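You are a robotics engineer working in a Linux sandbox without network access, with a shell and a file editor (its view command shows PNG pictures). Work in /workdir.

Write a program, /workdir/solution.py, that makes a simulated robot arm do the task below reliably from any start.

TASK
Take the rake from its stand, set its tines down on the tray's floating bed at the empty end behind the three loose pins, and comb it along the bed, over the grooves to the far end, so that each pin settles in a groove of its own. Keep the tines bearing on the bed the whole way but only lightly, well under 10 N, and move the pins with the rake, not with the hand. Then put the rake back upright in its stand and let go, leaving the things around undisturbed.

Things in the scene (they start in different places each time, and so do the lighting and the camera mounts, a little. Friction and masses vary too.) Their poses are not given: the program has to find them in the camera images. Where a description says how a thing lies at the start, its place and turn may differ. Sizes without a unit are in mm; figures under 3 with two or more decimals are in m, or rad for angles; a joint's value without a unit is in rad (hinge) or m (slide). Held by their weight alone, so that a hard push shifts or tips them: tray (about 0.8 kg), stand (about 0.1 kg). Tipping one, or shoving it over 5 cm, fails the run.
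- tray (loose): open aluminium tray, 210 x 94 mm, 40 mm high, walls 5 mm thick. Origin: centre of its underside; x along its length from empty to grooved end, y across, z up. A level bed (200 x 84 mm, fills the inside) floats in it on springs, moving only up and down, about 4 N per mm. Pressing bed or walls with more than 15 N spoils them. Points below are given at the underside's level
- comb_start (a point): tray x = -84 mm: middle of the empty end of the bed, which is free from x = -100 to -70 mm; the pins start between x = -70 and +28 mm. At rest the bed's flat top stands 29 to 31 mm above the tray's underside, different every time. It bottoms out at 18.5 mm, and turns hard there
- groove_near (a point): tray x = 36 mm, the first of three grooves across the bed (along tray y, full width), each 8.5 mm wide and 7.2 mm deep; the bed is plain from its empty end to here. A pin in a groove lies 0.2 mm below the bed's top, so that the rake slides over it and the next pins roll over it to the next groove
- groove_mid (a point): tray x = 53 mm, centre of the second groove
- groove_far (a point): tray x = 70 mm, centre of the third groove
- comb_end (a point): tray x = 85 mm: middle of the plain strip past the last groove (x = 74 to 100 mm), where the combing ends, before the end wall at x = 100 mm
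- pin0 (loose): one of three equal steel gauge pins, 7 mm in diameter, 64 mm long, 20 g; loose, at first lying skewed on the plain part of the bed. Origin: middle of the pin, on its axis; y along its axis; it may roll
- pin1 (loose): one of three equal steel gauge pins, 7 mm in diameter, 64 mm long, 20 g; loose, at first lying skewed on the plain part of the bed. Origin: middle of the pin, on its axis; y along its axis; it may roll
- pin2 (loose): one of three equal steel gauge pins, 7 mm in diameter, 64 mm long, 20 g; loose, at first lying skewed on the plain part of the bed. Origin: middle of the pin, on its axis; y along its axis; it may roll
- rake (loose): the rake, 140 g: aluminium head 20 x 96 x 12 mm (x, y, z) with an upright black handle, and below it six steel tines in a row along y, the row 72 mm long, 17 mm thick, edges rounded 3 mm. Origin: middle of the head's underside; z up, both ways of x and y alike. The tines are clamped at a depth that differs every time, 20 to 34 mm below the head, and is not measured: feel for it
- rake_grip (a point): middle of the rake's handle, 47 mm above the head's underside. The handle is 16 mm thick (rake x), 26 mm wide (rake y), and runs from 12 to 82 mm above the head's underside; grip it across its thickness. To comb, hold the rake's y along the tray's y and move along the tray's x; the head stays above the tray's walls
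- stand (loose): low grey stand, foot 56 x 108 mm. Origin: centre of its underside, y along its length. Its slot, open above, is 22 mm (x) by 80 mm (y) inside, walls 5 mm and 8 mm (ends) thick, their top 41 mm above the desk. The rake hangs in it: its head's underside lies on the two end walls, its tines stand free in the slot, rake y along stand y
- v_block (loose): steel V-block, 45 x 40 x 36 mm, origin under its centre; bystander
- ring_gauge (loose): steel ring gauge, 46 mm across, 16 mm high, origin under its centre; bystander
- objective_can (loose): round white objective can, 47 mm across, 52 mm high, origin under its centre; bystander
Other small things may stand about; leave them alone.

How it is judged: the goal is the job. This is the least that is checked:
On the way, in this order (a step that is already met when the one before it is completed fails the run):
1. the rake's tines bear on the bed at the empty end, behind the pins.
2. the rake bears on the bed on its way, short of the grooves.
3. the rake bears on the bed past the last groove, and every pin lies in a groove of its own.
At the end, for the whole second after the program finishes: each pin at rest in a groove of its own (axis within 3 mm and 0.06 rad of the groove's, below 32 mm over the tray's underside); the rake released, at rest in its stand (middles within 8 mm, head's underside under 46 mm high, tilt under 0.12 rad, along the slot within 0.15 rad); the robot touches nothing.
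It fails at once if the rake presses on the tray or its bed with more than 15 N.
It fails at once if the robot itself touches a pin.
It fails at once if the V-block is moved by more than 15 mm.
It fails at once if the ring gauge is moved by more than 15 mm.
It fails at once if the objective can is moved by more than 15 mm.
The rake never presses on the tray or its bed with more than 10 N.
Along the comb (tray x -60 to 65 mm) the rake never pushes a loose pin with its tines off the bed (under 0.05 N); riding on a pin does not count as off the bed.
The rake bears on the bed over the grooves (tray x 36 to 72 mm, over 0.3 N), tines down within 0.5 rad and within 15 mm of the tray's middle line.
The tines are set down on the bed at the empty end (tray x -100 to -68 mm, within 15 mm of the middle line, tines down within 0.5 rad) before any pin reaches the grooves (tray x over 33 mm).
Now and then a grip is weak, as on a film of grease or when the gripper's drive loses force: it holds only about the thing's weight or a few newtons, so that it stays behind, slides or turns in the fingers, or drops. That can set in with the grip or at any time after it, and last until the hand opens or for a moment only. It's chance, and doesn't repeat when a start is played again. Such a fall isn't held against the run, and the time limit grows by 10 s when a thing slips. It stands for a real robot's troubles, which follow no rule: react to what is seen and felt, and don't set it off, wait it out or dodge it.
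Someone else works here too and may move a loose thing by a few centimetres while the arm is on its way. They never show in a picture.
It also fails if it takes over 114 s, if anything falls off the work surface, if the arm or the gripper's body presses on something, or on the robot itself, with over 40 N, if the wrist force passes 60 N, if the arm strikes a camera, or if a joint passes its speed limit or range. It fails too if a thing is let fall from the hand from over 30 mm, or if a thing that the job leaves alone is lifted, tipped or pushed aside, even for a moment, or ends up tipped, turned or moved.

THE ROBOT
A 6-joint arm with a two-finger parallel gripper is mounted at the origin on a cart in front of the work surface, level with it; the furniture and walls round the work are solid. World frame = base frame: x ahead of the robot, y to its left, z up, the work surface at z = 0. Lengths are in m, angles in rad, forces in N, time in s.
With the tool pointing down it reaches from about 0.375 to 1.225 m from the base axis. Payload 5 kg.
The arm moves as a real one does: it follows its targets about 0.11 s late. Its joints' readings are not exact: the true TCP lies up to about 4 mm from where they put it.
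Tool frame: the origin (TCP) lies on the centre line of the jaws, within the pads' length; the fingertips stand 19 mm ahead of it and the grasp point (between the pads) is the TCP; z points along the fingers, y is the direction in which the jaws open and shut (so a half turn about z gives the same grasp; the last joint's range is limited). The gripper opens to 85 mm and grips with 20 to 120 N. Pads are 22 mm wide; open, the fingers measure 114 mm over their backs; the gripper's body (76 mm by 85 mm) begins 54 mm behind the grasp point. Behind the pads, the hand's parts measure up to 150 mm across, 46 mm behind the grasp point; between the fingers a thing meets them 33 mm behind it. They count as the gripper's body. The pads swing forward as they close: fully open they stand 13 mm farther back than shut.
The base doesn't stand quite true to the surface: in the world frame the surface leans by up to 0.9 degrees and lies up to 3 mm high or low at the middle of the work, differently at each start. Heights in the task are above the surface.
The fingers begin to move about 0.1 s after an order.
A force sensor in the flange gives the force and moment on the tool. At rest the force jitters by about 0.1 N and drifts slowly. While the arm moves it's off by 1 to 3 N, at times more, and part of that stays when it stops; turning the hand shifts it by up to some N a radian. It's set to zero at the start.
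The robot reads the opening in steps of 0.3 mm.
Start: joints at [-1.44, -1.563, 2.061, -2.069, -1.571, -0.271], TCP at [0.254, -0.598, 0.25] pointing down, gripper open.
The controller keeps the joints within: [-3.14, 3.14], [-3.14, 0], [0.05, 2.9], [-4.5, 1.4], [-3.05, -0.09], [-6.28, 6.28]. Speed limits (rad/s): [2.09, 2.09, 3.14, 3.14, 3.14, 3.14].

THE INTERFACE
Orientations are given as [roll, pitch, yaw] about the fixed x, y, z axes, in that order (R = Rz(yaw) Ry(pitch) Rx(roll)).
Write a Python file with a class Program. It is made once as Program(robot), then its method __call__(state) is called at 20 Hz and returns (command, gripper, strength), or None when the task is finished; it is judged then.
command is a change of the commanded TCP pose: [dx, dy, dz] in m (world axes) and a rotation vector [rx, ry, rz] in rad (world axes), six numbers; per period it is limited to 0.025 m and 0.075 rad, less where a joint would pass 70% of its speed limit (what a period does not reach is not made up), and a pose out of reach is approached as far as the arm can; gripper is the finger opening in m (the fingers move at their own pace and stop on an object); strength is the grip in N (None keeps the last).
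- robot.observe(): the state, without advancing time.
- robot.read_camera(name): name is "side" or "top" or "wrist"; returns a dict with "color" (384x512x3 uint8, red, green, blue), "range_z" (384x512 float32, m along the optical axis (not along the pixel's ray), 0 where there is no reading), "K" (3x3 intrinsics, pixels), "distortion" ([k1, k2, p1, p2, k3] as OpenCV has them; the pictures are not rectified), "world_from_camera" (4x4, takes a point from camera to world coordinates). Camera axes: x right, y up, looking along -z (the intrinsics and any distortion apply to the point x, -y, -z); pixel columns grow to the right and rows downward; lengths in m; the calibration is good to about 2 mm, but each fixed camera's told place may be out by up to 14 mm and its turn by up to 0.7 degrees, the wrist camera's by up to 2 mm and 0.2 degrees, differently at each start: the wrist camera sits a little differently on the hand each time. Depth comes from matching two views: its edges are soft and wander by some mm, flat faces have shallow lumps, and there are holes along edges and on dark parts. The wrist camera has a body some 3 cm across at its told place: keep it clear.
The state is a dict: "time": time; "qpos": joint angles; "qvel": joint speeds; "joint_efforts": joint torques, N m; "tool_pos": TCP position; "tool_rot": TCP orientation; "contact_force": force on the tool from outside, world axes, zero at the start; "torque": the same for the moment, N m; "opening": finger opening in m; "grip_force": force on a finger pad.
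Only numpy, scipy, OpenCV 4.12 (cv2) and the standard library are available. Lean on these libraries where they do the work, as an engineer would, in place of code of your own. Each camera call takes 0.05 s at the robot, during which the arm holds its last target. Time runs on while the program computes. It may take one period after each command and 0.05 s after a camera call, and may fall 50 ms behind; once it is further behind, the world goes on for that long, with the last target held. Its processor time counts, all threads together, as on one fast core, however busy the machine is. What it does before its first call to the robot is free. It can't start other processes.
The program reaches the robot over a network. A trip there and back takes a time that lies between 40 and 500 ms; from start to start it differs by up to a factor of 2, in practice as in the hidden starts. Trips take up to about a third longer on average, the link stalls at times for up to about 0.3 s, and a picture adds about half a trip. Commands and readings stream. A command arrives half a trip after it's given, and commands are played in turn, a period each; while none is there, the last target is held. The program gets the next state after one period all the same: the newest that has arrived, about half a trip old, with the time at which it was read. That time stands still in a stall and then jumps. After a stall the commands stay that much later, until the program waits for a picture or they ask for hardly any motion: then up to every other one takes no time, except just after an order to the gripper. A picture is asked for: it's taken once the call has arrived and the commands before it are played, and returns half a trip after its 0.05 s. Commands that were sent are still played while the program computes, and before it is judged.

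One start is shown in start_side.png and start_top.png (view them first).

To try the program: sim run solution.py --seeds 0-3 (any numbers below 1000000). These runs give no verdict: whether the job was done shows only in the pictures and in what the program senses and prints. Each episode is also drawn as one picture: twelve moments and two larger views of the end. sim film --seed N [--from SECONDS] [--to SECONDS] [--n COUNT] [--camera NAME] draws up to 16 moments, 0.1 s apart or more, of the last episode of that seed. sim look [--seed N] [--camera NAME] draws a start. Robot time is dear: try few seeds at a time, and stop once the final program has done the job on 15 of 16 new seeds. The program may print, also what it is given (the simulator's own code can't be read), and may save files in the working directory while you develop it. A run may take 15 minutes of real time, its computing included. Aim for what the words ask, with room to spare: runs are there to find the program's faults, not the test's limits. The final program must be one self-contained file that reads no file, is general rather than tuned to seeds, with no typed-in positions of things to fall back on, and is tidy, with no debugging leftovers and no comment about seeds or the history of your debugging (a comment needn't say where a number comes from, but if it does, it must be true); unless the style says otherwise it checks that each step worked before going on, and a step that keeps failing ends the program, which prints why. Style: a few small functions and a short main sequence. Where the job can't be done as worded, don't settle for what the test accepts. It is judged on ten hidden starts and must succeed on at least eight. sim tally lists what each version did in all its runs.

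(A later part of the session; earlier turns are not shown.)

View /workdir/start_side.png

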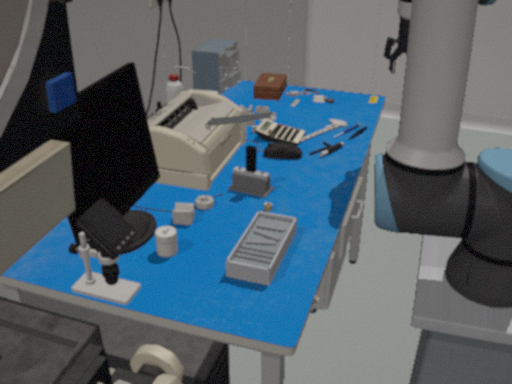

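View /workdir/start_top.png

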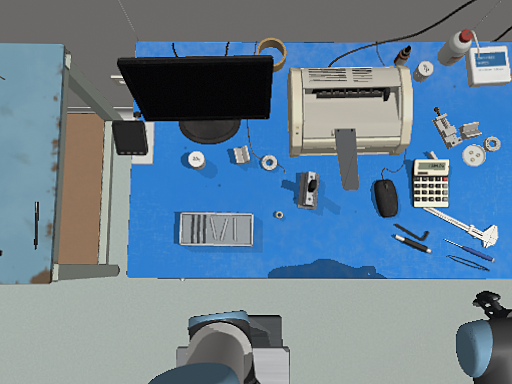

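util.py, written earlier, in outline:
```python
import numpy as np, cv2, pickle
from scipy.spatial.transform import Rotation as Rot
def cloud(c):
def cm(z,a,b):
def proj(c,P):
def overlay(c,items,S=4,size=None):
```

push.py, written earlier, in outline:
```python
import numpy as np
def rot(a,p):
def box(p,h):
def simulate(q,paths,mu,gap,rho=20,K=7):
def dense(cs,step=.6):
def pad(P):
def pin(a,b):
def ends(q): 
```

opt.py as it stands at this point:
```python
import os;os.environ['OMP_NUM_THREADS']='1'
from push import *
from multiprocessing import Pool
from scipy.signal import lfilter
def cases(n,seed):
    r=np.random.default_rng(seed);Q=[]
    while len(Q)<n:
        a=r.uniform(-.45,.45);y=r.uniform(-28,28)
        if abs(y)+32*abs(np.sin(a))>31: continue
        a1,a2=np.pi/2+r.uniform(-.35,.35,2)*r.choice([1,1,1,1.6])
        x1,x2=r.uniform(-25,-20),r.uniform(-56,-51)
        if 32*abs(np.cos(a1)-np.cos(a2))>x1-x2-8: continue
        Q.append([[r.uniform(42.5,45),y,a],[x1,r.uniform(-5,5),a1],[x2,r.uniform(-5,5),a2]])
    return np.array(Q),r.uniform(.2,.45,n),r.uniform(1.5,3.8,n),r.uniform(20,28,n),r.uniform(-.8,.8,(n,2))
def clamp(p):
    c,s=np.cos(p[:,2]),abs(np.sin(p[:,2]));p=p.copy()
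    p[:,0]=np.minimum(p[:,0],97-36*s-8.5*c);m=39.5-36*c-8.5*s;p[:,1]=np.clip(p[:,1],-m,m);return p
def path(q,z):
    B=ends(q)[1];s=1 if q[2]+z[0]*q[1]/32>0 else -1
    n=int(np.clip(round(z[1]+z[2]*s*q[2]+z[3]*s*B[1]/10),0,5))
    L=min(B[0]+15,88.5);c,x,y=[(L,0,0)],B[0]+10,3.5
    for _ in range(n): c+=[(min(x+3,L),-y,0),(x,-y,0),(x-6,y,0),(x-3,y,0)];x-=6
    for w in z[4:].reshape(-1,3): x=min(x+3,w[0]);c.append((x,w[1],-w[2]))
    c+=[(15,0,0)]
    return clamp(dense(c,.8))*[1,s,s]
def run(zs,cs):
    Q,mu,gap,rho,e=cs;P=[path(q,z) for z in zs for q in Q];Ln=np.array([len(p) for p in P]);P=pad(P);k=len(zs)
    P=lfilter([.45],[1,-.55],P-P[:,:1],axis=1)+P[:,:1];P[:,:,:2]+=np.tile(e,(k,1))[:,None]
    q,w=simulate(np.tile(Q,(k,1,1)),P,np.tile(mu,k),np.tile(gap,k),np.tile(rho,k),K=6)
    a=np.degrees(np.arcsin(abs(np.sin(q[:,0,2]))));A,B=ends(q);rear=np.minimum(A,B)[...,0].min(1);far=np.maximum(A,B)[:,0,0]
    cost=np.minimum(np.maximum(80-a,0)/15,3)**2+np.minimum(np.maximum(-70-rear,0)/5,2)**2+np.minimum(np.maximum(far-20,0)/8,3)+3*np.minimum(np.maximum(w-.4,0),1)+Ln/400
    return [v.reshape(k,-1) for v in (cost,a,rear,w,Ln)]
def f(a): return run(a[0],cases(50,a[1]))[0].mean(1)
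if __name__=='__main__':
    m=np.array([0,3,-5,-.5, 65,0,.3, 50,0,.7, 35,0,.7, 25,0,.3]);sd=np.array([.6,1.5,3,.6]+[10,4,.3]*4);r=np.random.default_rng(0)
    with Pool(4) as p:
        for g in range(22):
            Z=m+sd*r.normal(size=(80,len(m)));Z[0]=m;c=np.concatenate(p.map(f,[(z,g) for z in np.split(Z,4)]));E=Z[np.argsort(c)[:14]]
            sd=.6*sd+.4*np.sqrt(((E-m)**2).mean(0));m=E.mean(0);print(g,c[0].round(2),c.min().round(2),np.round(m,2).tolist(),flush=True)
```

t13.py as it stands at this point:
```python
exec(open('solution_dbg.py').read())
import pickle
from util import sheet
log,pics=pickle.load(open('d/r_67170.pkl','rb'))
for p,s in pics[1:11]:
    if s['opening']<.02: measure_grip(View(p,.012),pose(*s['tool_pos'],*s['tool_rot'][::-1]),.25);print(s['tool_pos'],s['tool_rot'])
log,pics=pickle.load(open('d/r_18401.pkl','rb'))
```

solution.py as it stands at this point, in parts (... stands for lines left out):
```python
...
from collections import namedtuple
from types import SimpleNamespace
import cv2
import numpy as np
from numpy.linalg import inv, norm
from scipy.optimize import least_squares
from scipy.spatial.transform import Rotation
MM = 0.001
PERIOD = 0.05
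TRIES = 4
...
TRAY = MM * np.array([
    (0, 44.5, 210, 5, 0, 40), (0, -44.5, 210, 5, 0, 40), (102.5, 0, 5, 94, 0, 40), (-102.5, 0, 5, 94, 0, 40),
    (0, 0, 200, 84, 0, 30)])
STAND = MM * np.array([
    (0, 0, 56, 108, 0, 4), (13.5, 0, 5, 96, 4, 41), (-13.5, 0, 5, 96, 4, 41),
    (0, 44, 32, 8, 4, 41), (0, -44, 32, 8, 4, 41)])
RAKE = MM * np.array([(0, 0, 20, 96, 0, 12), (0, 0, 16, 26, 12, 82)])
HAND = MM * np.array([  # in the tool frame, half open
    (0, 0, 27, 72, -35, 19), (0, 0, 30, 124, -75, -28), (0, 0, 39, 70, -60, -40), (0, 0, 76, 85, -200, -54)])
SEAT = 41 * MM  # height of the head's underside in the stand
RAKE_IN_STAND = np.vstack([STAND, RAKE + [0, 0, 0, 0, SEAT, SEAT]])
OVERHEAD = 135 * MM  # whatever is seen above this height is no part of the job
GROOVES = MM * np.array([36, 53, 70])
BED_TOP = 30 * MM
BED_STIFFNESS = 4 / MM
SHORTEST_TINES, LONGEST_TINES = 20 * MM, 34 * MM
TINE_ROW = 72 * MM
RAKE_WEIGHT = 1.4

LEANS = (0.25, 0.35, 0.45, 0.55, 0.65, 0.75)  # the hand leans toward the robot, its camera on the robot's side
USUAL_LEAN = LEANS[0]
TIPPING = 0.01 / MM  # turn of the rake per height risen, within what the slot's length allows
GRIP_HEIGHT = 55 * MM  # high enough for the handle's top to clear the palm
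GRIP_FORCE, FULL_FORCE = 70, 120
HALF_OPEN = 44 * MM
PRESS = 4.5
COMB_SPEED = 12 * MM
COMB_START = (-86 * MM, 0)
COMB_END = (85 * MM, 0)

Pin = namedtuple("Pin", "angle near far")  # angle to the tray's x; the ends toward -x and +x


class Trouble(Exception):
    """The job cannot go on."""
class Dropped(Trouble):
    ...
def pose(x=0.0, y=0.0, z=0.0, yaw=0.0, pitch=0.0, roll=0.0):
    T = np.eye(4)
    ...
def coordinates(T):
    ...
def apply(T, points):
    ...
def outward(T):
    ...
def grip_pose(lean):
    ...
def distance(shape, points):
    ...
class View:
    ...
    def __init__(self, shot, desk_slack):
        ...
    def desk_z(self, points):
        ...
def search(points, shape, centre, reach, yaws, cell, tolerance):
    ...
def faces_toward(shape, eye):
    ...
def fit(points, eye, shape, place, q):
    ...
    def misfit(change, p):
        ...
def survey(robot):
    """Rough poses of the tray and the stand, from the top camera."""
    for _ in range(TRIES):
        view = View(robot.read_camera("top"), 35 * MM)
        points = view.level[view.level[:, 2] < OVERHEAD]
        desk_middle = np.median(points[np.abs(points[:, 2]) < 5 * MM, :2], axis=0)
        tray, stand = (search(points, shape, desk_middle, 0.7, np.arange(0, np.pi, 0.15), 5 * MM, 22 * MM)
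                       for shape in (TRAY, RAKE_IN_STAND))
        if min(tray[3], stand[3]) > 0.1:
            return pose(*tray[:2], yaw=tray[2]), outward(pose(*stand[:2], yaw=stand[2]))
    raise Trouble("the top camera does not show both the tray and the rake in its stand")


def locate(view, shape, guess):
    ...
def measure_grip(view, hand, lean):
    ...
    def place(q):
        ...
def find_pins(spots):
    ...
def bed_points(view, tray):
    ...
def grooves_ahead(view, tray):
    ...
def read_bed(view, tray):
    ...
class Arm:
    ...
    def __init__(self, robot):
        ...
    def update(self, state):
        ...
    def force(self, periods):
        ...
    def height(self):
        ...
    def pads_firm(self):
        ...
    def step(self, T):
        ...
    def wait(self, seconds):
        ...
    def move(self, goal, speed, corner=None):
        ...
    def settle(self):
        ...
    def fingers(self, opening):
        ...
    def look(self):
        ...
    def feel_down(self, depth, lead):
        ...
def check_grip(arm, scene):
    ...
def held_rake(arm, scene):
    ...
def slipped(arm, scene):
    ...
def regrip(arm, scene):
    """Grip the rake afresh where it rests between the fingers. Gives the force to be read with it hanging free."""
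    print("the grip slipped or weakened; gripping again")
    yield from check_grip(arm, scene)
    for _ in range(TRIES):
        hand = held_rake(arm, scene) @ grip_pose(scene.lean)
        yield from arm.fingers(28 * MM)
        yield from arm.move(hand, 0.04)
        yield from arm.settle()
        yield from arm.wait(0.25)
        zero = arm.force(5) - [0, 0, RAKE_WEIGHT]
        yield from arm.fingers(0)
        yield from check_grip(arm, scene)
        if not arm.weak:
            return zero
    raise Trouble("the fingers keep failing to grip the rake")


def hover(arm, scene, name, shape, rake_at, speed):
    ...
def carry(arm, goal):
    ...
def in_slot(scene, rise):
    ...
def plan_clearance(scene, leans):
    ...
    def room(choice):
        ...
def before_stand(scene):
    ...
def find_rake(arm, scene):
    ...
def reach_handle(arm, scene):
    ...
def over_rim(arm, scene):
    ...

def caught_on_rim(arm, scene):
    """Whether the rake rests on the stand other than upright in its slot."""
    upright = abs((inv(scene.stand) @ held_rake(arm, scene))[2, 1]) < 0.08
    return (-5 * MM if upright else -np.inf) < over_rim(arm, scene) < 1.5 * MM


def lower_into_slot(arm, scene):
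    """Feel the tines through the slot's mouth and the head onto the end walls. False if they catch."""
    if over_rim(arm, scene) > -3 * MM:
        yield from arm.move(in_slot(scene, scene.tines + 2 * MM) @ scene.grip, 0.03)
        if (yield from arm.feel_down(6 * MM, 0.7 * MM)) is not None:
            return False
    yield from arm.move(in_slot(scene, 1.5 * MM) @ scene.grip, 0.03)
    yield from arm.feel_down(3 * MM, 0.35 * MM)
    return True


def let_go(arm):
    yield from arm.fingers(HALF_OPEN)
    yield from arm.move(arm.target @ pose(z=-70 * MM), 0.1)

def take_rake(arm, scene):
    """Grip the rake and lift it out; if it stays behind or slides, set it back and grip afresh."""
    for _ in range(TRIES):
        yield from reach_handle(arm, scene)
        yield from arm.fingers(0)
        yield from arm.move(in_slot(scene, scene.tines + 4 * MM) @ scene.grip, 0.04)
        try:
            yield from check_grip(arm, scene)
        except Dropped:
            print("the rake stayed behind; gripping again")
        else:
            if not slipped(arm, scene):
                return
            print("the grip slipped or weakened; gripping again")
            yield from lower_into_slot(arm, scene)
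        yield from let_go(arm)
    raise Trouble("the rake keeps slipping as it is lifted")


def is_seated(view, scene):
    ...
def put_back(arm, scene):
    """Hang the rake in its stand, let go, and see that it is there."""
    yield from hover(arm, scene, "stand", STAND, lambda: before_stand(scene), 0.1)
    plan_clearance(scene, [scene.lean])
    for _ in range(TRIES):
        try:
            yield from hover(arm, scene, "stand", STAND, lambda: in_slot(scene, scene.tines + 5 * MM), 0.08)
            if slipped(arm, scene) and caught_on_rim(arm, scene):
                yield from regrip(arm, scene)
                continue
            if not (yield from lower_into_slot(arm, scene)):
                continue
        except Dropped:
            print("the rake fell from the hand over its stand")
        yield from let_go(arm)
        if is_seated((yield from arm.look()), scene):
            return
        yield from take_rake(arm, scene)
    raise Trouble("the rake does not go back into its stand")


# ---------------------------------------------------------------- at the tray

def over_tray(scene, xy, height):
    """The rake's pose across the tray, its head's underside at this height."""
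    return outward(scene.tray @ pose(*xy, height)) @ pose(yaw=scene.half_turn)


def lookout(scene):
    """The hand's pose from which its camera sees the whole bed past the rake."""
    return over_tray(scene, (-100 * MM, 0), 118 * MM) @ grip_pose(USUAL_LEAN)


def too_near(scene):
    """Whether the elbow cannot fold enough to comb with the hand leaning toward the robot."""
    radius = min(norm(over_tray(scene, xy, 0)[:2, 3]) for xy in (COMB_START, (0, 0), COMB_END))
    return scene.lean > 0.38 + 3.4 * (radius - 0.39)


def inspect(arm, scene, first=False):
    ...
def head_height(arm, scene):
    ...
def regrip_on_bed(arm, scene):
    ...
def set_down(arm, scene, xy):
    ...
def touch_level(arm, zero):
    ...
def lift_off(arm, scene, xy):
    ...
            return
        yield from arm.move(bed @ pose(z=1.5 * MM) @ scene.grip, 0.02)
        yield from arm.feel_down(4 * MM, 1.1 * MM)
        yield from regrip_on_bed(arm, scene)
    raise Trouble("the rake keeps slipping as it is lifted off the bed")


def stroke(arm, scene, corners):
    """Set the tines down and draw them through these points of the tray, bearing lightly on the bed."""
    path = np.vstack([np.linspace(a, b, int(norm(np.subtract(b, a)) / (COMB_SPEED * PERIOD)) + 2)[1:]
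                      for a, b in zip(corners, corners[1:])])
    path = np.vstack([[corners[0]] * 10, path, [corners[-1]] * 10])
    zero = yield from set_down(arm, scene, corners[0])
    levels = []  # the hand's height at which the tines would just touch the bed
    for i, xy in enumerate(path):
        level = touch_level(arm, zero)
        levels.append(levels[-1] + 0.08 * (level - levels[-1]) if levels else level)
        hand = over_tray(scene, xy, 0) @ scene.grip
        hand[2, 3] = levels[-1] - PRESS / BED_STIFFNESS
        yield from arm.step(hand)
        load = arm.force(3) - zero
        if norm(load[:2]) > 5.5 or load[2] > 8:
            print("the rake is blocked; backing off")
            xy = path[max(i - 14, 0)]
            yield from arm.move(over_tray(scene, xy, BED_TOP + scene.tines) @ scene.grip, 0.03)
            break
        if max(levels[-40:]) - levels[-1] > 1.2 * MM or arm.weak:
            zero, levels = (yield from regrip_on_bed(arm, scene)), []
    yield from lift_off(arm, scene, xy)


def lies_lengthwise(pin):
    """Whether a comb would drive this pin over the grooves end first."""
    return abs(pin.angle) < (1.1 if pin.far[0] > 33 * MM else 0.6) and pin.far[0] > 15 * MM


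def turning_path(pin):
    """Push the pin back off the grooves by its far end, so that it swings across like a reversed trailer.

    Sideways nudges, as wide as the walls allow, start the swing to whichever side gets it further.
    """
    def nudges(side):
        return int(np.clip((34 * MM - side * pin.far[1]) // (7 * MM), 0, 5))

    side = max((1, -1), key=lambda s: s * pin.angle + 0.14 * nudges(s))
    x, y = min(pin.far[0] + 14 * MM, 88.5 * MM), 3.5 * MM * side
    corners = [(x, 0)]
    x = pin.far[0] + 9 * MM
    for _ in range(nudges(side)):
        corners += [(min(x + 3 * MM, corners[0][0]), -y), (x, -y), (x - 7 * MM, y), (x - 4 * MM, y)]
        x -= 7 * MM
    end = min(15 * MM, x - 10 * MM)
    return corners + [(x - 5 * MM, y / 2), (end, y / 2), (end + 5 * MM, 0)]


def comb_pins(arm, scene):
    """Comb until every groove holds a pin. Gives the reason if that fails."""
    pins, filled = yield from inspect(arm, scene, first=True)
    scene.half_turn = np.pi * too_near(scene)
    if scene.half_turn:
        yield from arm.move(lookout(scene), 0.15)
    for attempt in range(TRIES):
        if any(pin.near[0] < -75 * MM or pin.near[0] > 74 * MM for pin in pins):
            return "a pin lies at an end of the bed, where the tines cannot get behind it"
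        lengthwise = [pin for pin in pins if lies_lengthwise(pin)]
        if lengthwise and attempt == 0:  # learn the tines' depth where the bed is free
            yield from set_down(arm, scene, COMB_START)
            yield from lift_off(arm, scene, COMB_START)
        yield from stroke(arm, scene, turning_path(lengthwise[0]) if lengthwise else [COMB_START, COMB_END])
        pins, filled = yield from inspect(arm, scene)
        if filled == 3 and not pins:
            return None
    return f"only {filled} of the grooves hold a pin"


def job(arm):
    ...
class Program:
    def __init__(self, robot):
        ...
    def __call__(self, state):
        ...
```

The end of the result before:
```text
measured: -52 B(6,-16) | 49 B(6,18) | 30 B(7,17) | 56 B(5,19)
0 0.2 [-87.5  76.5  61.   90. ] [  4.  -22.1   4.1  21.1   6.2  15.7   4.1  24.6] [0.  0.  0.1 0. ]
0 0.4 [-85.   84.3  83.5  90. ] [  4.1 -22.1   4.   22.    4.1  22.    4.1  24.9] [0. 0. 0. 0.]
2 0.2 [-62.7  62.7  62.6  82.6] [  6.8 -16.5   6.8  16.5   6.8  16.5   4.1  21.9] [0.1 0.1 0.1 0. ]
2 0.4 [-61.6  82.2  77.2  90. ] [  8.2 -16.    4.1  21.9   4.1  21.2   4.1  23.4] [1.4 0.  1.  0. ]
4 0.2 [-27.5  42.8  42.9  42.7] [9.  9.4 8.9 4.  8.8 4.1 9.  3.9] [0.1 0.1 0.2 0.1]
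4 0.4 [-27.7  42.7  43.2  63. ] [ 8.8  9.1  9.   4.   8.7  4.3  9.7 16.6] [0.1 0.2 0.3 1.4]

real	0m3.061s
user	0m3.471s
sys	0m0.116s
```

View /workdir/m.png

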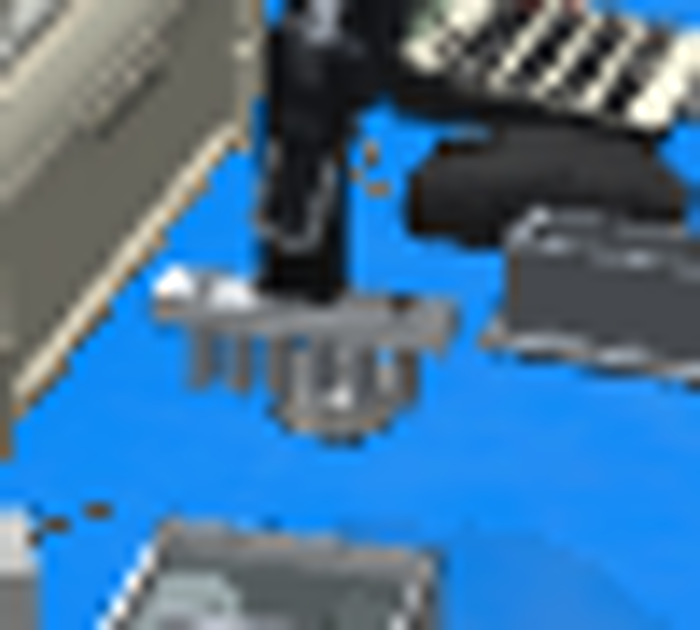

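```bash
cd /workdir; sed -i 's/P=\[path(q,z) for z/P=[path(q[0],z) for z/' opt.py; time python3 opt.py
```

```text
0 3.94 1.48 [-0.36, 4.07, -4.79, -0.36, 65.87, 0.3, 0.34, 48.37, 0.67, 0.79, 32.5, 1.9, 0.82, 20.02, 0.21, 0.28]
1 2.03 1.43 [-0.58, 4.54, -5.67, -0.27, 65.94, -0.53, 0.26, 45.33, 2.59, 0.82, 30.99, 3.05, 0.81, 21.14, 0.36, 0.23]
2 1.79 1.5 [-0.45, 4.67, -5.67, -0.37, 65.03, -0.59, 0.18, 45.12, 2.51, 0.85, 33.12, 6.47, 0.77, 19.12, -0.4, 0.27]
3 1.43 1.1 [-0.4, 4.85, -4.81, -0.38, 65.08, -0.01, 0.06, 47.48, 4.71, 0.87, 35.16, 8.62, 0.8, 21.68, -0.57, 0.32]
4 1.22 1.05 [-0.36, 4.88, -4.52, -0.41, 65.36, 3.22, 0.15, 51.29, 7.08, 0.98, 35.34, 9.69, 0.82, 19.67, 0.76, 0.36]
5 0.98 0.93 [-0.28, 5.04, -5.53, -0.51, 65.91, 3.72, 0.16, 51.22, 8.02, 0.93, 34.42, 10.27, 0.79, 20.09, 2.64, 0.33]
6 1.05 0.76 [-0.37, 4.8, -6.1, -0.46, 66.26, 4.33, 0.18, 51.11, 8.76, 0.99, 34.29, 11.98, 0.74, 22.53, 3.62, 0.37]
7 1.32 1.02 [-0.42, 4.86, -5.24, -0.64, 68.67, 4.42, 0.15, 51.89, 10.61, 1.03, 35.19, 13.1, 0.78, 23.83, 2.88, 0.34]
8 1.15 0.88 [-0.4, 4.84, -5.51, -0.62, 68.14, 3.23, 0.1, 53.58, 10.73, 1.07, 35.51, 13.2, 0.78, 23.51, 1.81, 0.38]
9 0.88 0.84 [-0.35, 4.72, -6.05, -0.56, 68.9, 3.76, 0.12, 51.78, 10.9, 1.03, 36.1, 11.68, 0.82, 23.74, 2.65, 0.4]
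10 1.03 0.81 [-0.35, 4.53, -6.52, -0.71, 71.29, 3.6, 0.04, 50.79, 11.44, 1.03, 35.71, 11.05, 0.8, 23.49, 1.95, 0.36]
11 0.79 0.76 [-0.35, 4.65, -6.5, -0.62, 68.62, 4.63, 0.1, 50.05, 12.29, 0.99, 35.69, 11.17, 0.77, 23.65, 1.73, 0.4]
12 0.89 0.74 [-0.35, 4.47, -6.73, -0.73, 69.06, 5.6, 0.03, 50.55, 11.82, 1.01, 35.63, 11.2, 0.76, 24.47, 1.47, 0.46]
13 0.79 0.73 [-0.39, 4.49, -7.2, -0.71, 68.68, 6.36, 0.06, 51.07, 12.27, 1.04, 34.13, 12.46, 0.73, 24.74, 0.83, 0.49]
14 0.98 0.88 [-0.37, 4.0, -7.07, -0.68, 68.78, 6.38, 0.1, 52.38, 12.12, 1.08, 33.16, 13.43, 0.75, 25.46, 1.01, 0.5]
15 0.83 0.75 [-0.37, 3.84, -7.14, -0.64, 68.74, 5.9, 0.1, 51.86, 12.32, 1.08, 33.69, 12.64, 0.72, 24.94, 2.29, 0.52]
16 0.78 0.74 [-0.39, 3.6, -7.17, -0.7, 67.04, 5.82, 0.08, 52.2, 12.21, 1.08, 32.21, 12.88, 0.72, 25.66, 1.79, 0.57]
17 0.72 0.72 [-0.39, 3.6, -7.43, -0.77, 68.15, 5.77, 0.06, 53.34, 12.61, 1.06, 32.21, 12.69, 0.74, 25.99, 2.46, 0.57]
18 0.73 0.68 [-0.38, 3.7, -7.73, -0.81, 68.35, 5.03, 0.02, 53.62, 12.57, 1.08, 32.18, 12.2, 0.72, 26.39, 2.59, 0.57]
19 0.77 0.7 [-0.37, 3.44, -7.8, -0.84, 68.53, 5.42, -0.04, 53.01, 13.13, 1.09, 32.24, 12.8, 0.7, 26.88, 2.59, 0.59]
20 0.72 0.7 [-0.38, 3.46, -8.15, -0.9, 68.93, 5.74, -0.01, 53.03, 13.59, 1.11, 32.04, 11.03, 0.73, 26.77, 2.1, 0.58]
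21 0.72 0.7 [-0.38, 3.31, -8.26, -0.86, 69.03, 6.07, 0.0, 53.83, 13.96, 1.12, 31.84, 11.84, 0.72, 25.77, 2.37, 0.6]

real	1m43.574s
user	6m37.492s
sys	0m0.697s
```

```bash
cd /workdir; cat > ev.py <<'E'
from opt import *
import opt
cs=cases(600,99)
def rep(name,z):
    c,a,rear,w,L=[v[0] for v in run([np.array(z)],cs)]
    print(name,'cost %.2f'%c.mean(),'angle pct',np.percentile(a,[1,3,10,50]),'<60: %.3f'%(a<60).mean(),'rear<-76: %.3f'%(rear<-76).mean(),'jam %.3f'%(w>.6).mean(),'len',L.mean()*.8);return a
rep('opt',[-0.38, 3.31, -8.26, -0.86, 69.03, 6.07, 0.0, 53.83, 13.96, 1.12, 31.84, 11.84, 0.72, 25.77, 2.37, 0.6])
rep('A',[-0.38, 3.3, -8, -0.85, 69,3.5,0, 54,13,1.1, 32,8,.72, 26,2,.6])
rep('B',[-0.38, 3.3, -8, -0.85, 69,3.5,0, 54,13,1.1, 30,7,.7])
a=rep('C',[-0.38, 3.5, -8, -0.8, 69,3.5,0, 54,12,1.0, 30,7,.7])
rep('D',[-0.38, 3.5, -8, -0.8, 69,3.5,0, 54,13,1.1, 32,8,.7,26,2,.55])
b=a<60;print(np.c_[cs[0][b,0,1],np.degrees(cs[0][b,0,2]),a[b],cs[1][b],cs[2][b],cs[3][b]])
opt.path=lambda q,z:dense(current(q),.8);rep('current',[0])
E
python3 ev.py; python3 -c "
from util import *
log,pics=pickle.load(open('d/r_23104.pkl','rb'))
for s in log[::10]:
  if 14<s['time']<23: print(round(s['time'],1),s['tool_rot'].round(2),s['contact_force'].round(1))
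import glob
for f in sorted(glob.glob('d/r_*.pkl')):
  log,pics=pickle.load(open(f,'rb'));print(pics[1][1]['contact_force'].round(1),end=' ')
"
```

```text
opt cost 0.69 angle pct [61.5 66.4 73.  80.3] <60: 0.008 rear<-76: 0.000 jam 0.013 len 185.18666666666667
A cost 0.72 angle pct [61.9 67.3 74.5 81.9] <60: 0.008 rear<-76: 0.000 jam 0.042 len 182.00933333333333
B cost 0.78 angle pct [59.7 66.3 72.9 81.9] <60: 0.012 rear<-76: 0.000 jam 0.055 len 179.60933333333332
C cost 0.91 angle pct [49.1 61.6 70.9 84. ] <60: 0.023 rear<-76: 0.002 jam 0.088 len 174.83066666666667
D cost 0.74 angle pct [56.6 65.9 74.5 82.5] <60: 0.015 rear<-76: 0.000 jam 0.043 len 183.81466666666668
[[-14.8  -8.7  42.1   0.2   3.7  26.9]
 [ 14.9  11.2  46.7   0.2   3.4  28. ]
 [-14.1  -5.7  55.8   0.2   3.3  27.4]
 [-16.9 -12.8  49.2   0.3   3.4  20.8]
 [ 15.   12.6  45.9   0.2   3.6  24.8]
 [-15.2  -4.   55.4   0.2   2.   27.9]
 [ 15.8  14.3  49.3   0.3   2.4  25.8]
 [-18.4 -14.2  38.6   0.4   1.7  20.1]
 [ 12.4   7.5  52.3   0.2   2.4  27.4]
 [-14.8 -14.   47.2   0.4   2.9  26.5]
 [-22.5  -8.2  59.1   0.2   2.1  26. ]
 [ 21.6  14.   58.7   0.4   2.   26.9]
 [ 22.   14.6  57.8   0.2   2.4  24.6]
 [ 16.   12.3  29.5   0.4   2.3  21.7]]
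current cost 2.68 angle pct [24.1 41.5 43.3 64.2] <60: 0.243 rear<-76: 0.000 jam 0.200 len 178.008
14.3 [3.14 0.35 2.89] [ 2.9 -4.5 -1. ]
14.8 [3.14 0.25 2.92] [ 2.6 -5.5 -0.5]
16.1 [3.14 0.25 2.92] [ 2.7 -5.  -0.2]
16.6 [3.14 0.25 3.04] [ 2.4 -4.7 -0.5]
17.1 [ 3.14  0.25 -2.9 ] [ 4.4 -4.9 -0.1]
17.6 [ 3.14  0.25 -2.44] [ 2.1 -3.7 -0.4]
18.1 [ 3.14  0.25 -1.87] [ 2.1 -2.9  0.4]
18.6 [ 3.14  0.25 -1.28] [ 0.7 -2.9 -0.9]
19.1 [ 3.14  0.25 -0.77] [-0.1 -2.6 -0.5]
19.6 [-3.14  0.25 -0.38] [-0.1 -2.2 -1.2]
20.1 [-3.14  0.25 -0.18] [-0.8 -3.7 -0.5]
20.6 [-3.14  0.38 -0.15] [ 0.2 -4.8 -0.4]
21.1 [-3.14  0.74 -0.15] [ 5.  -5.1 -0.1]
22.3 [-3.14  0.76 -0.15] [ 4.6 -4.2 -0.2]
[ 4.2 -6.2  1. ] [-12.5   5.8  -1.9] [ 2.8 -5.4  1.1] [ 8.  -5.6  1.4] [ 2.2  2.5 -0.1] [-5.2 -2.5 -0.2] [ 1.4 -8.5  1. ] [-4.8 -0.8  0.1] [-4.2  7.6 -1. ] [-0.2  7.3 -0.6] [3.  0.8 0.5] [ 0.4 -0.1  0. ] [-2.  -4.3  0.3] [5.7 1.3 0.7] [-1.5 -4.2 -0.2] [4.8 5.4 0.9] [-3.3 -1.9 -0.5] [-0.1  1.1 -0.5] [5.7 3.  0.2] [-3.3  1.2 -0.3] [-7.9  1.1 -0.6] [-5.4  4.7 -1. ]
```

```bash
cd /workdir; python3 - <<'E'
s=open('solution_dbg.py').read()
def rep(a,b):
    global s
    assert a in s,a
    s=s.replace(a,b)
a=s.index("def lies_lengthwise");b=s.index("def comb_pins")
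s=s[:a]+'''def lies_lengthwise(pin):
    """Whether a comb would drive this pin over the grooves end first."""
    over_grooves = (pin.near[0] + pin.far[0]) / 2 > 25 * MM
    return abs(pin.angle) < (1.1 if over_grooves else 0.6) and pin.far[0] > 15 * MM


def turning_path(pin):
    """Push the pin back off the grooves by its far end, swinging it across the bed.

    Sideways nudges start the swing. Then the rake turns like a plough, so that the pin comes to lie along
    the tines, and turns back with it. The numbers were tuned on a planar model of pushed pins.
    """
    side = np.copysign(1, pin.angle - 0.38 * (pin.near[1] + pin.far[1]) / (64 * MM))
    nudges = int(np.clip(round(3.3 - side * (8.3 * pin.angle + 0.086 * pin.far[1] / MM)), 0, 5))
    landing = min(pin.far[0] + 15 * MM, END_LIMIT) / MM
    corners, x = [(landing, 0, 0)], pin.far[0] / MM + 10
    for _ in range(nudges):
        corners += [(min(x + 3, landing), -3.5, 0), (x, -3.5, 0), (x - 6, 3.5, 0), (x - 3, 3.5, 0)]
        x -= 6
    for next_x, y, turn in (69, 6, 0), (54, 14, -1.12), (32, 12, -0.72), (26, 2.4, -0.6), (15, 0, 0), (18, 0, 0):
        x = min(x + 3, next_x)
        corners.append((x, y, turn))
    return np.array(corners) * [MM, side * MM, side]


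'''+s[b:]
rep('''def over_tray(scene, xy, height):
    """The rake's pose across the tray, its head's underside at this height."""
    return outward(scene.tray @ pose(*xy, height)) @ pose(yaw=scene.half_turn)
''','''def over_tray(scene, spot, height):
    """The rake's pose at a spot (x, y, turn from lying across the tray), its head's underside at this height."""
    x, y, turn = spot
    return outward(scene.tray @ pose(x, y, height)) @ pose(yaw=scene.half_turn + turn)
''')
rep("COMB_START = (-86 * MM, 0)","COMB_START = (-86 * MM, 0, 0)");rep("COMB_END = (85 * MM, 0)","COMB_END = (85 * MM, 0, 0)")
rep("(-100 * MM, 0), 118","(-100 * MM, 0, 0), 118");rep("(COMB_START, (0, 0), COMB_END)","(COMB_START, (0, 0, 0), COMB_END)")
rep("COMB_START[0]), 0)","COMB_START[0]), 0, 0)");rep("(-63 * MM, 0)]","(-63 * MM, 0, 0)]")
a=s.index("    path = np.vstack([np.linspace");b=s.index("    zero = yield from set_down(arm, scene, corners")
s=s[:a]+"    path = path_through(np.array(corners))\n"+s[b:]
rep('''def stroke(''','''def path_through(corners):
    """One spot a period through the corners, kept clear of the tray's walls, with a pause at either end."""
    steps = norm(np.diff(corners, axis=0) * [1, 1, 30 * MM], axis=1) / (COMB_SPEED * PERIOD)
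    legs = [np.linspace(a, b, int(n) + 2)[1:] for a, b, n in zip(corners, corners[1:], steps)]
    x, y, turn = np.vstack([[corners[0]] * 10, *legs, [corners[-1]] * 10]).T
    cos, sin = np.cos(turn), np.abs(np.sin(turn))
    room_x = END_LIMIT - (TINE_ROW * sin + TINE_THICKNESS * (cos - 1)) / 2
    room_y = 39.5 * MM - (TINE_ROW * cos + TINE_THICKNESS * sin) / 2
    return np.c_[np.clip(x, -room_x, room_x), np.clip(y, -room_y, room_y), turn]


def stroke(''')
rep("TINE_ROW = 72 * MM","TINE_ROW, TINE_THICKNESS = 72 * MM, 17 * MM")
rep("        if norm(load[:2]) > 5.5 or load[2] > 8:","        if norm(load[:2]) > 5.5 + 10 * abs(xy[2]) or load[2] > 8:  # turning the hand shifts the sideways reading")
import re
t=s.index("# ---------------------------------------------------------------- at the tray")
s=s[:t]+re.sub(r"\bxy\b","spot",s[t:])
rep('''def lower_into_slot(arm, scene):
    """Feel the tines through the slot's mouth and the head onto the end walls. False if they catch."""
    if over_rim(arm, scene) > -3 * MM:
        yield from arm.move(in_slot(scene, scene.tines + 2 * MM) @ scene.grip, 0.03)
        if (yield from arm.feel_down(6 * MM, 0.7 * MM)) is not None:
            return False
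    yield from arm.move(in_slot(scene, 1.5 * MM) @ scene.grip, 0.03)
    yield from arm.feel_down(3 * MM, 0.35 * MM)
    return True
''','''def enter_slot(arm, scene):
    """Feel the tines through the slot's mouth. False if they catch."""
    if over_rim(arm, scene) < -3 * MM:
        return True
    yield from arm.move(in_slot(scene, scene.tines + 2 * MM) @ scene.grip, 0.03)
    return (yield from arm.feel_down(6 * MM, 0.7 * MM)) is None


def seat_head(arm, scene):
    """Lower the rake in the slot and feel its head onto the end walls."""
    yield from arm.move(in_slot(scene, 1.5 * MM) @ scene.grip, 0.03)
    yield from arm.feel_down(3 * MM, 0.35 * MM)
''')
rep("            yield from lower_into_slot(arm, scene)\n","            yield from seat_head(arm, scene)\n")
rep('''            if not (yield from lower_into_slot(arm, scene)):
                continue
''','''            if not (yield from enter_slot(arm, scene)):
                continue
            yield from seat_head(arm, scene)
''')
rep('''    for _ in range(TRIES):
        yield from reach_handle(arm, scene)''','''    for _ in range(TRIES + 1):
        yield from reach_handle(arm, scene)''') if False else None
open('solution_dbg.py','w').write(s)
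E
cat solution_dbg.py wrap.txt > dev.py; sim run dev.py --seeds 324,382,301 | grep -v -E "DBG (t |grip|locate|lean|seated|survey)"
```

```text
seed 324: stopped at 114.01 s: out of time (114.01 s, 4.27 s of it while the program computed)
  peaks (forces smoothed over 0.04 s; joint_speed as a share of its limit): {'wrist_N': 4.15, 'joint_speed': 0.49}
  printed:
    DBG bed [(82, [-25.0, -27.0], [-16.0, 35.0]), (-78, [-58.0, 34.0], [-45.0, -28.0]), (-8, [13.0, -19.0], [77.0, -28.0])] [-6.3, -5.9, -5.8]
    a pin lies lengthwise; turning it across
    DBG touch 24.1583 0.022293573337653652
    DBG touch 32.525 0.024836593567499538
    DBG stroke 48.8417 [-1.7 -3.   2.4] [ 0.2 -0.3  3.5] [1.4 1.4 5.1]
    DBG bed [(5, [-73.0, -11.0], [4.0, -4.0]), (81, [-67.0, -26.0], [-57.0, 37.0]), (-80, [-82.0, 29.0], [-72.0, -26.0])] [-6.6, -6.4, -6.3]
    a pin reaches into the empty end; rolling it out under the tines
    DBG touch 59.2417 0.028350905321638864
    DBG stroke 62.0833 [-0.5 -1.  -0.6] [-0.3 -0.5  1.1] [0.  0.3 3.9]
    DBG bed [(1, [-54.0, -7.0], [23.0, -6.0]), (83, [-52.0, -29.0], [-43.0, 37.0]), (85, [-44.0, -25.0], [-40.0, 17.0])] [-6.8, -6.3, -6.1]
    a pin lies lengthwise; turning it across
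    DBG touch 74.3 0.024288178084071105
    DBG stroke 87.9417 [-1.2 -2.9  2.6] [ 0.2 -0.5  3.6] [1.9 1.  5. ]
    DBG bed [(7, [-73.0, 14.0], [4.0, 24.0]), (84, [-69.0, -34.0], [-62.0, 37.0]), (87, [-73.0, -17.0], [-70.0, 30.0])] [-6.8, -6.3, -6.1]
    DBG touch 98.6417 0.022310428101203567
    DBG stroke 111.9333 [-0.9 -2.8  3.2] [-0.3 -1.5  4. ] [0.5 0.1 5. ]
seed 382: stopped at 114.01 s: out of time (114.01 s, 3.82 s of it while the program computed)
  peaks (forces smoothed over 0.04 s; joint_speed as a share of its limit): {'wrist_N': 4.5, 'joint_speed': 0.45}
  printed:
    DBG bed [(-11, [15.0, -14.0], [74.0, -26.0]), (-74, [-61.0, 27.0], [-43.0, -35.0]), (-55, [-42.0, 27.0], [-7.0, -23.0])] [-6.3, -5.8, -5.7]
    a pin lies lengthwise; turning it across
    DBG touch 20.5583 0.028195576355670063
    DBG touch 29.3333 0.027036980900650626
    DBG stroke 45.7917 [-1.7 -1.2  2.8] [1.1 0.5 3.9] [6.2 2.7 5.2]
    DBG bed [(-20, [-62.0, 27.0], [8.0, 1.0]), (-55, [-59.0, 22.0], [-19.0, -34.0]), (-72, [-66.0, 24.0], [-47.0, -36.0])] [-6.6, -6.5, -6.0]
    DBG touch 54.8333 0.028060294692583157
    DBG stroke 68.1 [-0.4 -1.6  2.4] [ 0.3 -0.9  3.1] [1.  0.7 4.7]
    DBG bed [(0, [-7.0, 36.0], [58.0, 36.0])] [-0.4, -0.7, -6.4]
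    a pin lies lengthwise; turning it across
    DBG touch 79.4583 0.027191867437639683
    DBG stroke 95.35 [-5.2 -4.2  2.5] [-0.9 -0.3  3.9] [1.7 1.4 5.7]
    DBG bed [(34, [-49.0, -35.0], [4.0, 1.0])] [-0.5, -0.7, -5.9]
    DBG touch 104.5 0.028253306163393457
seed 301: ran (114.97 s, 5.33 s of it while the program computed)
  peaks (forces smoothed over 0.04 s; joint_speed as a share of its limit): {'wrist_N': 5.3, 'joint_speed': 0.4}
  printed:
    DBG bed [(-1, [14.0, 28.0], [76.0, 27.0]), (71, [-63.0, -29.0], [-45.0, 25.0]), (-89, [-24.0, 24.0], [-23.0, -32.0])] [-6.4, -6.2, -5.6]
    a pin lies lengthwise; turning it across
    DBG touch 23.5417 0.022171111539841415
    DBG touch 31.4167 0.024309947601137735
    DBG stroke 47.7667 [-5.2 -1.4  2.9] [-1.3  0.3  3.7] [1.4 1.5 4.7]
    DBG bed [(-8, [-75.0, 19.0], [3.0, 8.0]), (-88, [-63.0, 37.0], [-61.0, -33.0]), (72, [-88.0, -21.0], [-69.0, 37.0])] [-6.8, -6.3, -6.2]
    a pin reaches into the empty end; rolling it out under the tines
    DBG touch 56.8833 0.028367589788130546
    DBG stroke 59.7167 [-0.7 -1.1  3.1] [ 0.4 -0.4  3.9] [1.5 0.2 4.7]
    DBG bed [(-6, [-66.0, 15.0], [11.0, 7.0]), (79, [-70.0, -33.0], [-57.0, 37.0]), (74, [-77.0, -24.0], [-67.0, 9.0])] [-6.6, -6.5, -6.2]
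    a pin reaches into the empty end; rolling it out under the tines
    DBG touch 71.4083 0.021944437792368612
    DBG stroke 74.2583 [-0.8 -2.   3. ] [ 0.  -0.8  3.7] [0.9 0.8 4.5]
    DBG bed [(-5, [-54.0, 14.0], [22.0, 7.0]), (-84, [-51.0, 37.0], [-43.0, -34.0]), (77, [-54.0, -24.0], [-42.0, 30.0])] [-6.6, -6.4, -6.3]
    a pin lies lengthwise; turning it across
    DBG touch 83.625 0.023513655651636906
    DBG stroke 95.7333 [-4.4 -2.3  2.7] [-1.1 -0.   3.7] [1.2 1.5 4.7]
    DBG bed [(-34, [-70.0, 27.0], [-6.0, -16.0]), (-84, [-67.0, 37.0], [-59.0, -34.0]), (-87, [-70.0, 19.0], [-67.0, -26.0])] [-6.9, -6.4, -6.4]
    stopped: only 0 of the grooves hold a pin
    d/r_90192.pkl
seed 301 drawn, picture: /workdir/pics/film_52_301.png
seed 324 drawn, picture: /workdir/pics/film_52_324.png
seed 382 drawn, picture: /workdir/pics/film_52_382.png
3 run
```

```bash
cd /workdir; cat > push2.py <<'E'
"""Planar model with pin spin (mm, rad). Development only."""
import os;os.environ['OMP_NUM_THREADS']='1'
from push import rot,box,COR,H,cr,dense,pad,pin,ends,current
import numpy as np
from scipy.signal import lfilter
np.set_printoptions(precision=1,suppress=True,linewidth=190)
def simulate(q,paths,par,face=-1,K=7,its=14,track=False):
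    mu,gap,rho,eps=par.T
    q=q.copy();N=len(q);I=np.arange(N);w=(72-5*gap)/6;pitch=w+gap;worst=np.zeros(N);tr=[]
    cy=((np.arange(6)-2.5)[None,:,None]*pitch[:,None,None]+np.array([-1,1])*(w/2-3)[:,None,None]).reshape(N,12)
    circ=np.stack([np.full((N,12),5.5*face),cy],-1);th=np.stack([np.full(N,5.5),w/2-3],-1)[:,None];warm=None
    for t in range(1,paths.shape[1]):
        r,dr=paths[:,t-1],paths[:,t]-paths[:,t-1];C=[]
        cs=[q[:,i,None,:2]+rot(q[:,i,2],COR[None]) for i in range(3)];c=r[:,None,:2]+rot(r[:,2],circ)
        for i in ((0,) if face<0 else (0,1,2)):
            l=rot(-r[:,2],cs[i]-r[:,None,:2]);k=np.clip(np.round(l[...,1]/pitch[:,None]+2.5),0,5);l[...,1]-=(k-2.5)*pitch[:,None]
            d,g=box(l,th);C.append((d-3,rot(r[:,2],g),cs[i],i,3))
            cc=c if face<0 else c[:,[0,1,10,11]]
            d,g=box(rot(-q[:,i,2],cc-q[:,i,None,:2]),H);g=rot(q[:,i,2],g);C.append((d-3,-g,cc-3*g,i,3))
        for i in range(3):
            C.append((42-np.abs(cs[i][...,1]),np.stack([0*cs[i][...,1],-np.sign(cs[i][...,1])],-1),cs[i],i,4))
        for i,j in((0,1),(1,0),(1,2),(2,1),(0,2)):
            d,g=box(rot(-q[:,j,2],cs[i]-q[:,j,None,:2]),H);C.append((d,rot(q[:,j,2],g),cs[i],i,j))
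        D=np.hstack([c[0] for c in C]);o=np.argsort(D,1)[:,:K];J=I[:,None]
        d=D[J,o];n=np.hstack([c[1] for c in C])[J,o];p=np.hstack([c[2] for c in C])[J,o]
        A=np.concatenate([[c[3]]*c[0].shape[1] for c in C])[o];B=np.concatenate([[c[4]]*c[0].shape[1] for c in C])[o]
        tt=np.stack([-n[...,1],n[...,0]],-1);rows=[];pr=p-r[:,None,:2]
        vr=(dr[:,None,:2]+dr[:,None,2:]*np.stack([-pr[...,1],pr[...,0]],-1))*(B==3)[...,None]
        for e in (n,tt,None):
            Jm=np.zeros((N,K,3,4))
            for i in range(3):
                sg=(A==i)*1.-(B==i);pl=rot(-q[:,i,2],p-q[:,i,None,:2])
                if e is None: Jm[:,:,i,3]=-sg*np.clip(pl[...,1]/3.5,-1,1)
                else: el=rot(-q[:,i,2],e);Jm[:,:,i,:2]=sg[...,None]*el;Jm[:,:,i,2]=sg*cr(pl,el)
            S=(Jm[...,1]+Jm[...,3])/eps[:,None,None]
            M=np.stack([Jm[...,0],Jm[...,1]+S,Jm[...,2]/rho[:,None,None]**2,S],-1)
            a,b=(np.ascontiguousarray(x.reshape(N,K,12).transpose(1,0,2)) for x in (Jm,M))
            rows.append((a,b,(0*d if e is None else (e*vr).sum(-1)).T,1/((a*b).sum(-1)+1e-2)))
        if warm is None: warm=np.zeros((3,)+D.shape)
        L=warm[:,J,o].transpose(0,2,1).copy()*(d.T<1);v=sum(np.einsum('kn,knj->nj',L[j],rows[j][1]) for j in range(3))
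        ks=[k for k in range(K) if (d[:,k]<1).any()]
        def res(j,k): a,b,u,m=rows[j];return np.einsum('ij,ij->i',a[k],v)-u[k]
        for it in range(its):
            for k in ks:
                x=np.maximum(L[0,k]-rows[0][3][k]*(res(0,k)+d[:,k]),0);v+=rows[0][1][k]*(x-L[0,k])[:,None];L[0,k]=x
                m=1/(1/rows[1][3][k]+1/rows[2][3][k]);y,z=L[1,k]-m*res(1,k),L[2,k]-m*res(2,k);f=np.minimum(1,mu*x/(np.hypot(y,z)+1e-12));y*=f;z*=f
                v+=rows[1][1][k]*(y-L[1,k])[:,None]+rows[2][1][k]*(z-L[2,k])[:,None];L[1,k]=y;L[2,k]=z
        warm[:]=0;warm[:,J,o]=L.transpose(0,2,1);v=v.reshape(N,3,4)
        q[...,:2]+=rot(q[...,2],v[:,:,None,:2])[:,:,0];q[...,2]+=v[...,2];worst=np.maximum(worst,-d.min(1))
        if track: tr.append(q[:,0].copy())
    return (q,worst,np.array(tr)) if track else (q,worst)
def lag(P,a=.35): return lfilter([a],[1,a-1],P-P[:,:1],axis=1)+P[:,:1]
def old(q):
    B=ends(q)[1];n=lambda s:int(np.clip((34-s*B[1])//7,0,5));s=max((1,-1),key=lambda s:s*q[2]+.14*n(s))
    L=min(B[0]+14,88.5);c,x,y=[(L,0,0)],B[0]+9,3.5*s
    for _ in range(n(s)): c+=[(min(x+3,L),-y,0),(x,-y,0),(x-7,y,0),(x-4,y,0)];x-=7
    return dense(c+[(x-5,y/2,0),(15,y/2,0),(20,0,0)],.7)
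import opt
plough=lambda q:opt.path(q,np.array([-0.38,3.3,-8.3,-0.86,69,6,0,54,14,1.12,32,12,.72,26,2.4,.6]))
cur=lambda q:dense(current(q),.7)
S={3:[(12,15),(75,8),(-22,29),(-21,-36),(-61,-32),(-46,31)],16:[(16,0),(75,-25),(-27,34),(-18,-30),(-60,28),(-44,-36)],12:[(10,5),(74,11),(-22,34),(-20,-28),(-61,-31),(-45,29)],
14:[(13,19),(75,-2),(-32,-30),(-14,30),(-57,31),(-46,-32)],100:[(10,8),(73,0),(-27,-35),(-17,29),(-61,31),(-42,-31)],321:[(11,-13),(76,-8),(-24,-26),(-20,35),(-53,30),(-33,-31)],
301:[(13,28),(76,27),(-24,28),(-23,-34),(-63,-29),(-45,30)],324:[(12,-19),(75,-27),(-25,-27),(-16,35),(-58,34),(-46,-28)],382:[(14,-14),(75,-26),(-42,27),(-7,-23),(-61,27),(-42,-35)],346:[(10,-12),(74,-10),(-24,-31),(-19,32),(-63,30),(-43,-31)]}
S={k:np.array([pin(*v[i:i+2]) for i in(0,2,4)]) for k,v in S.items()}
DATA=[(3,old,-52,-17),(16,old,-70,-31),(12,old,-58,-19),(14,old,-67,-33),(100,old,-59,-18),(321,old,59,20),(301,old,-41,-3),(301,cur,-52,-16),(324,cur,49,18),(382,cur,30,17),(346,cur,56,19),(324,plough,5,-4),(382,plough,-20,1),(301,plough,-8,8)]
def cal(par):
    Q=np.array([S[d[0]] for d in DATA]);P=lag(pad([d[1](S[d[0]][0]) for d in DATA]));k=len(par)
    q,w=simulate(np.tile(Q,(k,1,1)),np.tile(P,(k,1,1)),np.repeat(par,len(Q),0),K=6)
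    return np.degrees(q[:,0,2]).reshape(k,-1),ends(q[:,0])[1][:,1].reshape(k,-1)
if __name__=='__main__':
    from multiprocessing import Pool
    r=np.random.default_rng(0);n=400
    par=np.c_[r.uniform(.15,.7,n),r.uniform(1,5,n),r.uniform(17,33,n),10**r.uniform(-2.7,-.5,n)]
    with Pool(4) as p: R=p.map(cal,np.split(par,8))
    a,y=(np.vstack([x[i] for x in R]) for i in(0,1));ta,ty=np.array([d[2:] for d in DATA]).T
    e=np.abs(a-ta).mean(1)+np.abs(y-ty).mean(1);print(ta,ty)
    for i in np.argsort(e)[:12]: print(np.round(par[i],3).tolist(),round(e[i],1),a[i].round(),y[i].round())
E
time python3 push2.py
```

```bash
cd /workdir; sim film --seed 324 --from 32.5 --to 49 --n 16 --camera wrist; cp pics/$(ls -t pics | head -1) m.png
```

View /workdir/m.png

```text
[-52 -70 -58 -67 -59  59 -41 -52  49  30  56   5 -20  -8] [-17 -31 -19 -33 -18  20  -3 -16  18  17  19  -4   1   8]
[0.617, 3.032, 18.273, 0.014] 11.7 [-60. -79. -48. -55. -49.  62. -33. -51.  42.  30.  54.  11. -17. -17.] [-16. -29. -17. -17. -18.  16.   4. -17.  17.  18.  30.   5.  -6.  -5.]
[0.661, 2.759, 22.676, 0.021] 12.5 [-57. -68. -40. -52. -46.  53. -35. -49.  39.  30.  50.  -6. -16. -17.] [-18. -29. -17. -17. -18.  17.   2. -17.  17.  19.  29.  -6.  -6.  -5.]
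[0.67, 4.72, 21.302, 0.036] 13.0 [-64. -78. -49. -52. -49.  58. -42. -53.  45.  31.  55.  24. -10. -33.] [-18. -31. -17. -18. -19.  18.  -4. -17.  17.  19.  24.   6.  -7.  -6.]
[0.553, 4.843, 21.654, 0.027] 13.0 [-50. -75. -45. -46. -44.  45. -42. -48.  41.  22.  48.  -3. -14. -24.] [-17. -31. -17. -18. -19.  19.  -4. -17.  17.  20.  27.  -6.  -6.  -6.]
[0.365, 3.125, 17.731, 0.016] 13.4 [-42. -64. -43. -44. -45.  44. -43. -45.  34.  27.  48.   4. -17. -10.] [-17. -30. -17. -17. -18.  18.  -4. -17.  18.  18.  29.   5.  -5.  -6.]
[0.653, 3.902, 22.854, 0.019] 13.5 [-57. -75. -40. -47. -42.  54. -35. -47.  39.  22.  49. -10. -18. -15.] [-17. -30. -16. -18. -19.  17.   2. -17.  18.  19.  23.  -6.  -7.  -6.]
[0.599, 4.834, 19.902, 0.032] 13.7 [-64. -81. -51. -51. -50.  48. -43. -52.  45.  29.  54.  22. -12. -32.] [-18. -31. -17. -18. -19.  19.  -5. -17.  17.  20.  28.   6.  -7.  -6.]
[0.526, 4.931, 22.16, 0.096] 13.8 [-49. -73. -48. -53. -49.  50. -42. -52.  45.  32.  53.  32.  -7. -35.] [-18. -30. -17. -18. -19.  19.  -4. -17.  17.  19.  28.   6.  -6.  -6.]
[0.474, 4.825, 20.215, 0.065] 13.9 [-47. -74. -50. -52. -49.  50. -43. -52.  45.  32.  52.  27. -10. -38.] [-18. -30. -17. -18. -18.  18.  -4. -17.  17.  19.  30.   6.  -6.  -6.]
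[0.417, 2.851, 17.247, 0.023] 13.9 [-47. -74. -48. -52. -52.  49. -43. -49.  47.  34.  53.  14.   6. -28.] [-17. -29. -17. -17. -17.  17.  -4. -17.  29.  18.  29.   5.   5.  -5.]
[0.698, 3.688, 19.081, 0.018] 14.0 [-61. -84. -51. -56. -51.  61. -35. -55.  44.  36.  57.  19.   8. -24.] [-16. -30. -17. -17. -18.  16.   2. -17.  17.  18.  26.   6.   4.  -5.]
[0.669, 4.449, 22.936, 0.02] 14.1 [-55. -76. -41. -47. -43.  43. -36. -48.  40.  21.  50.  -6. -17. -21.] [-18. -30. -17. -18. -19.  18.   1. -17.  18.  19.  23.  -6.  -7.  -6.]

real	0m13.686s
user	0m50.325s
sys	0m0.245s
```

```text
picture: /workdir/pics/part_7_324.png
```

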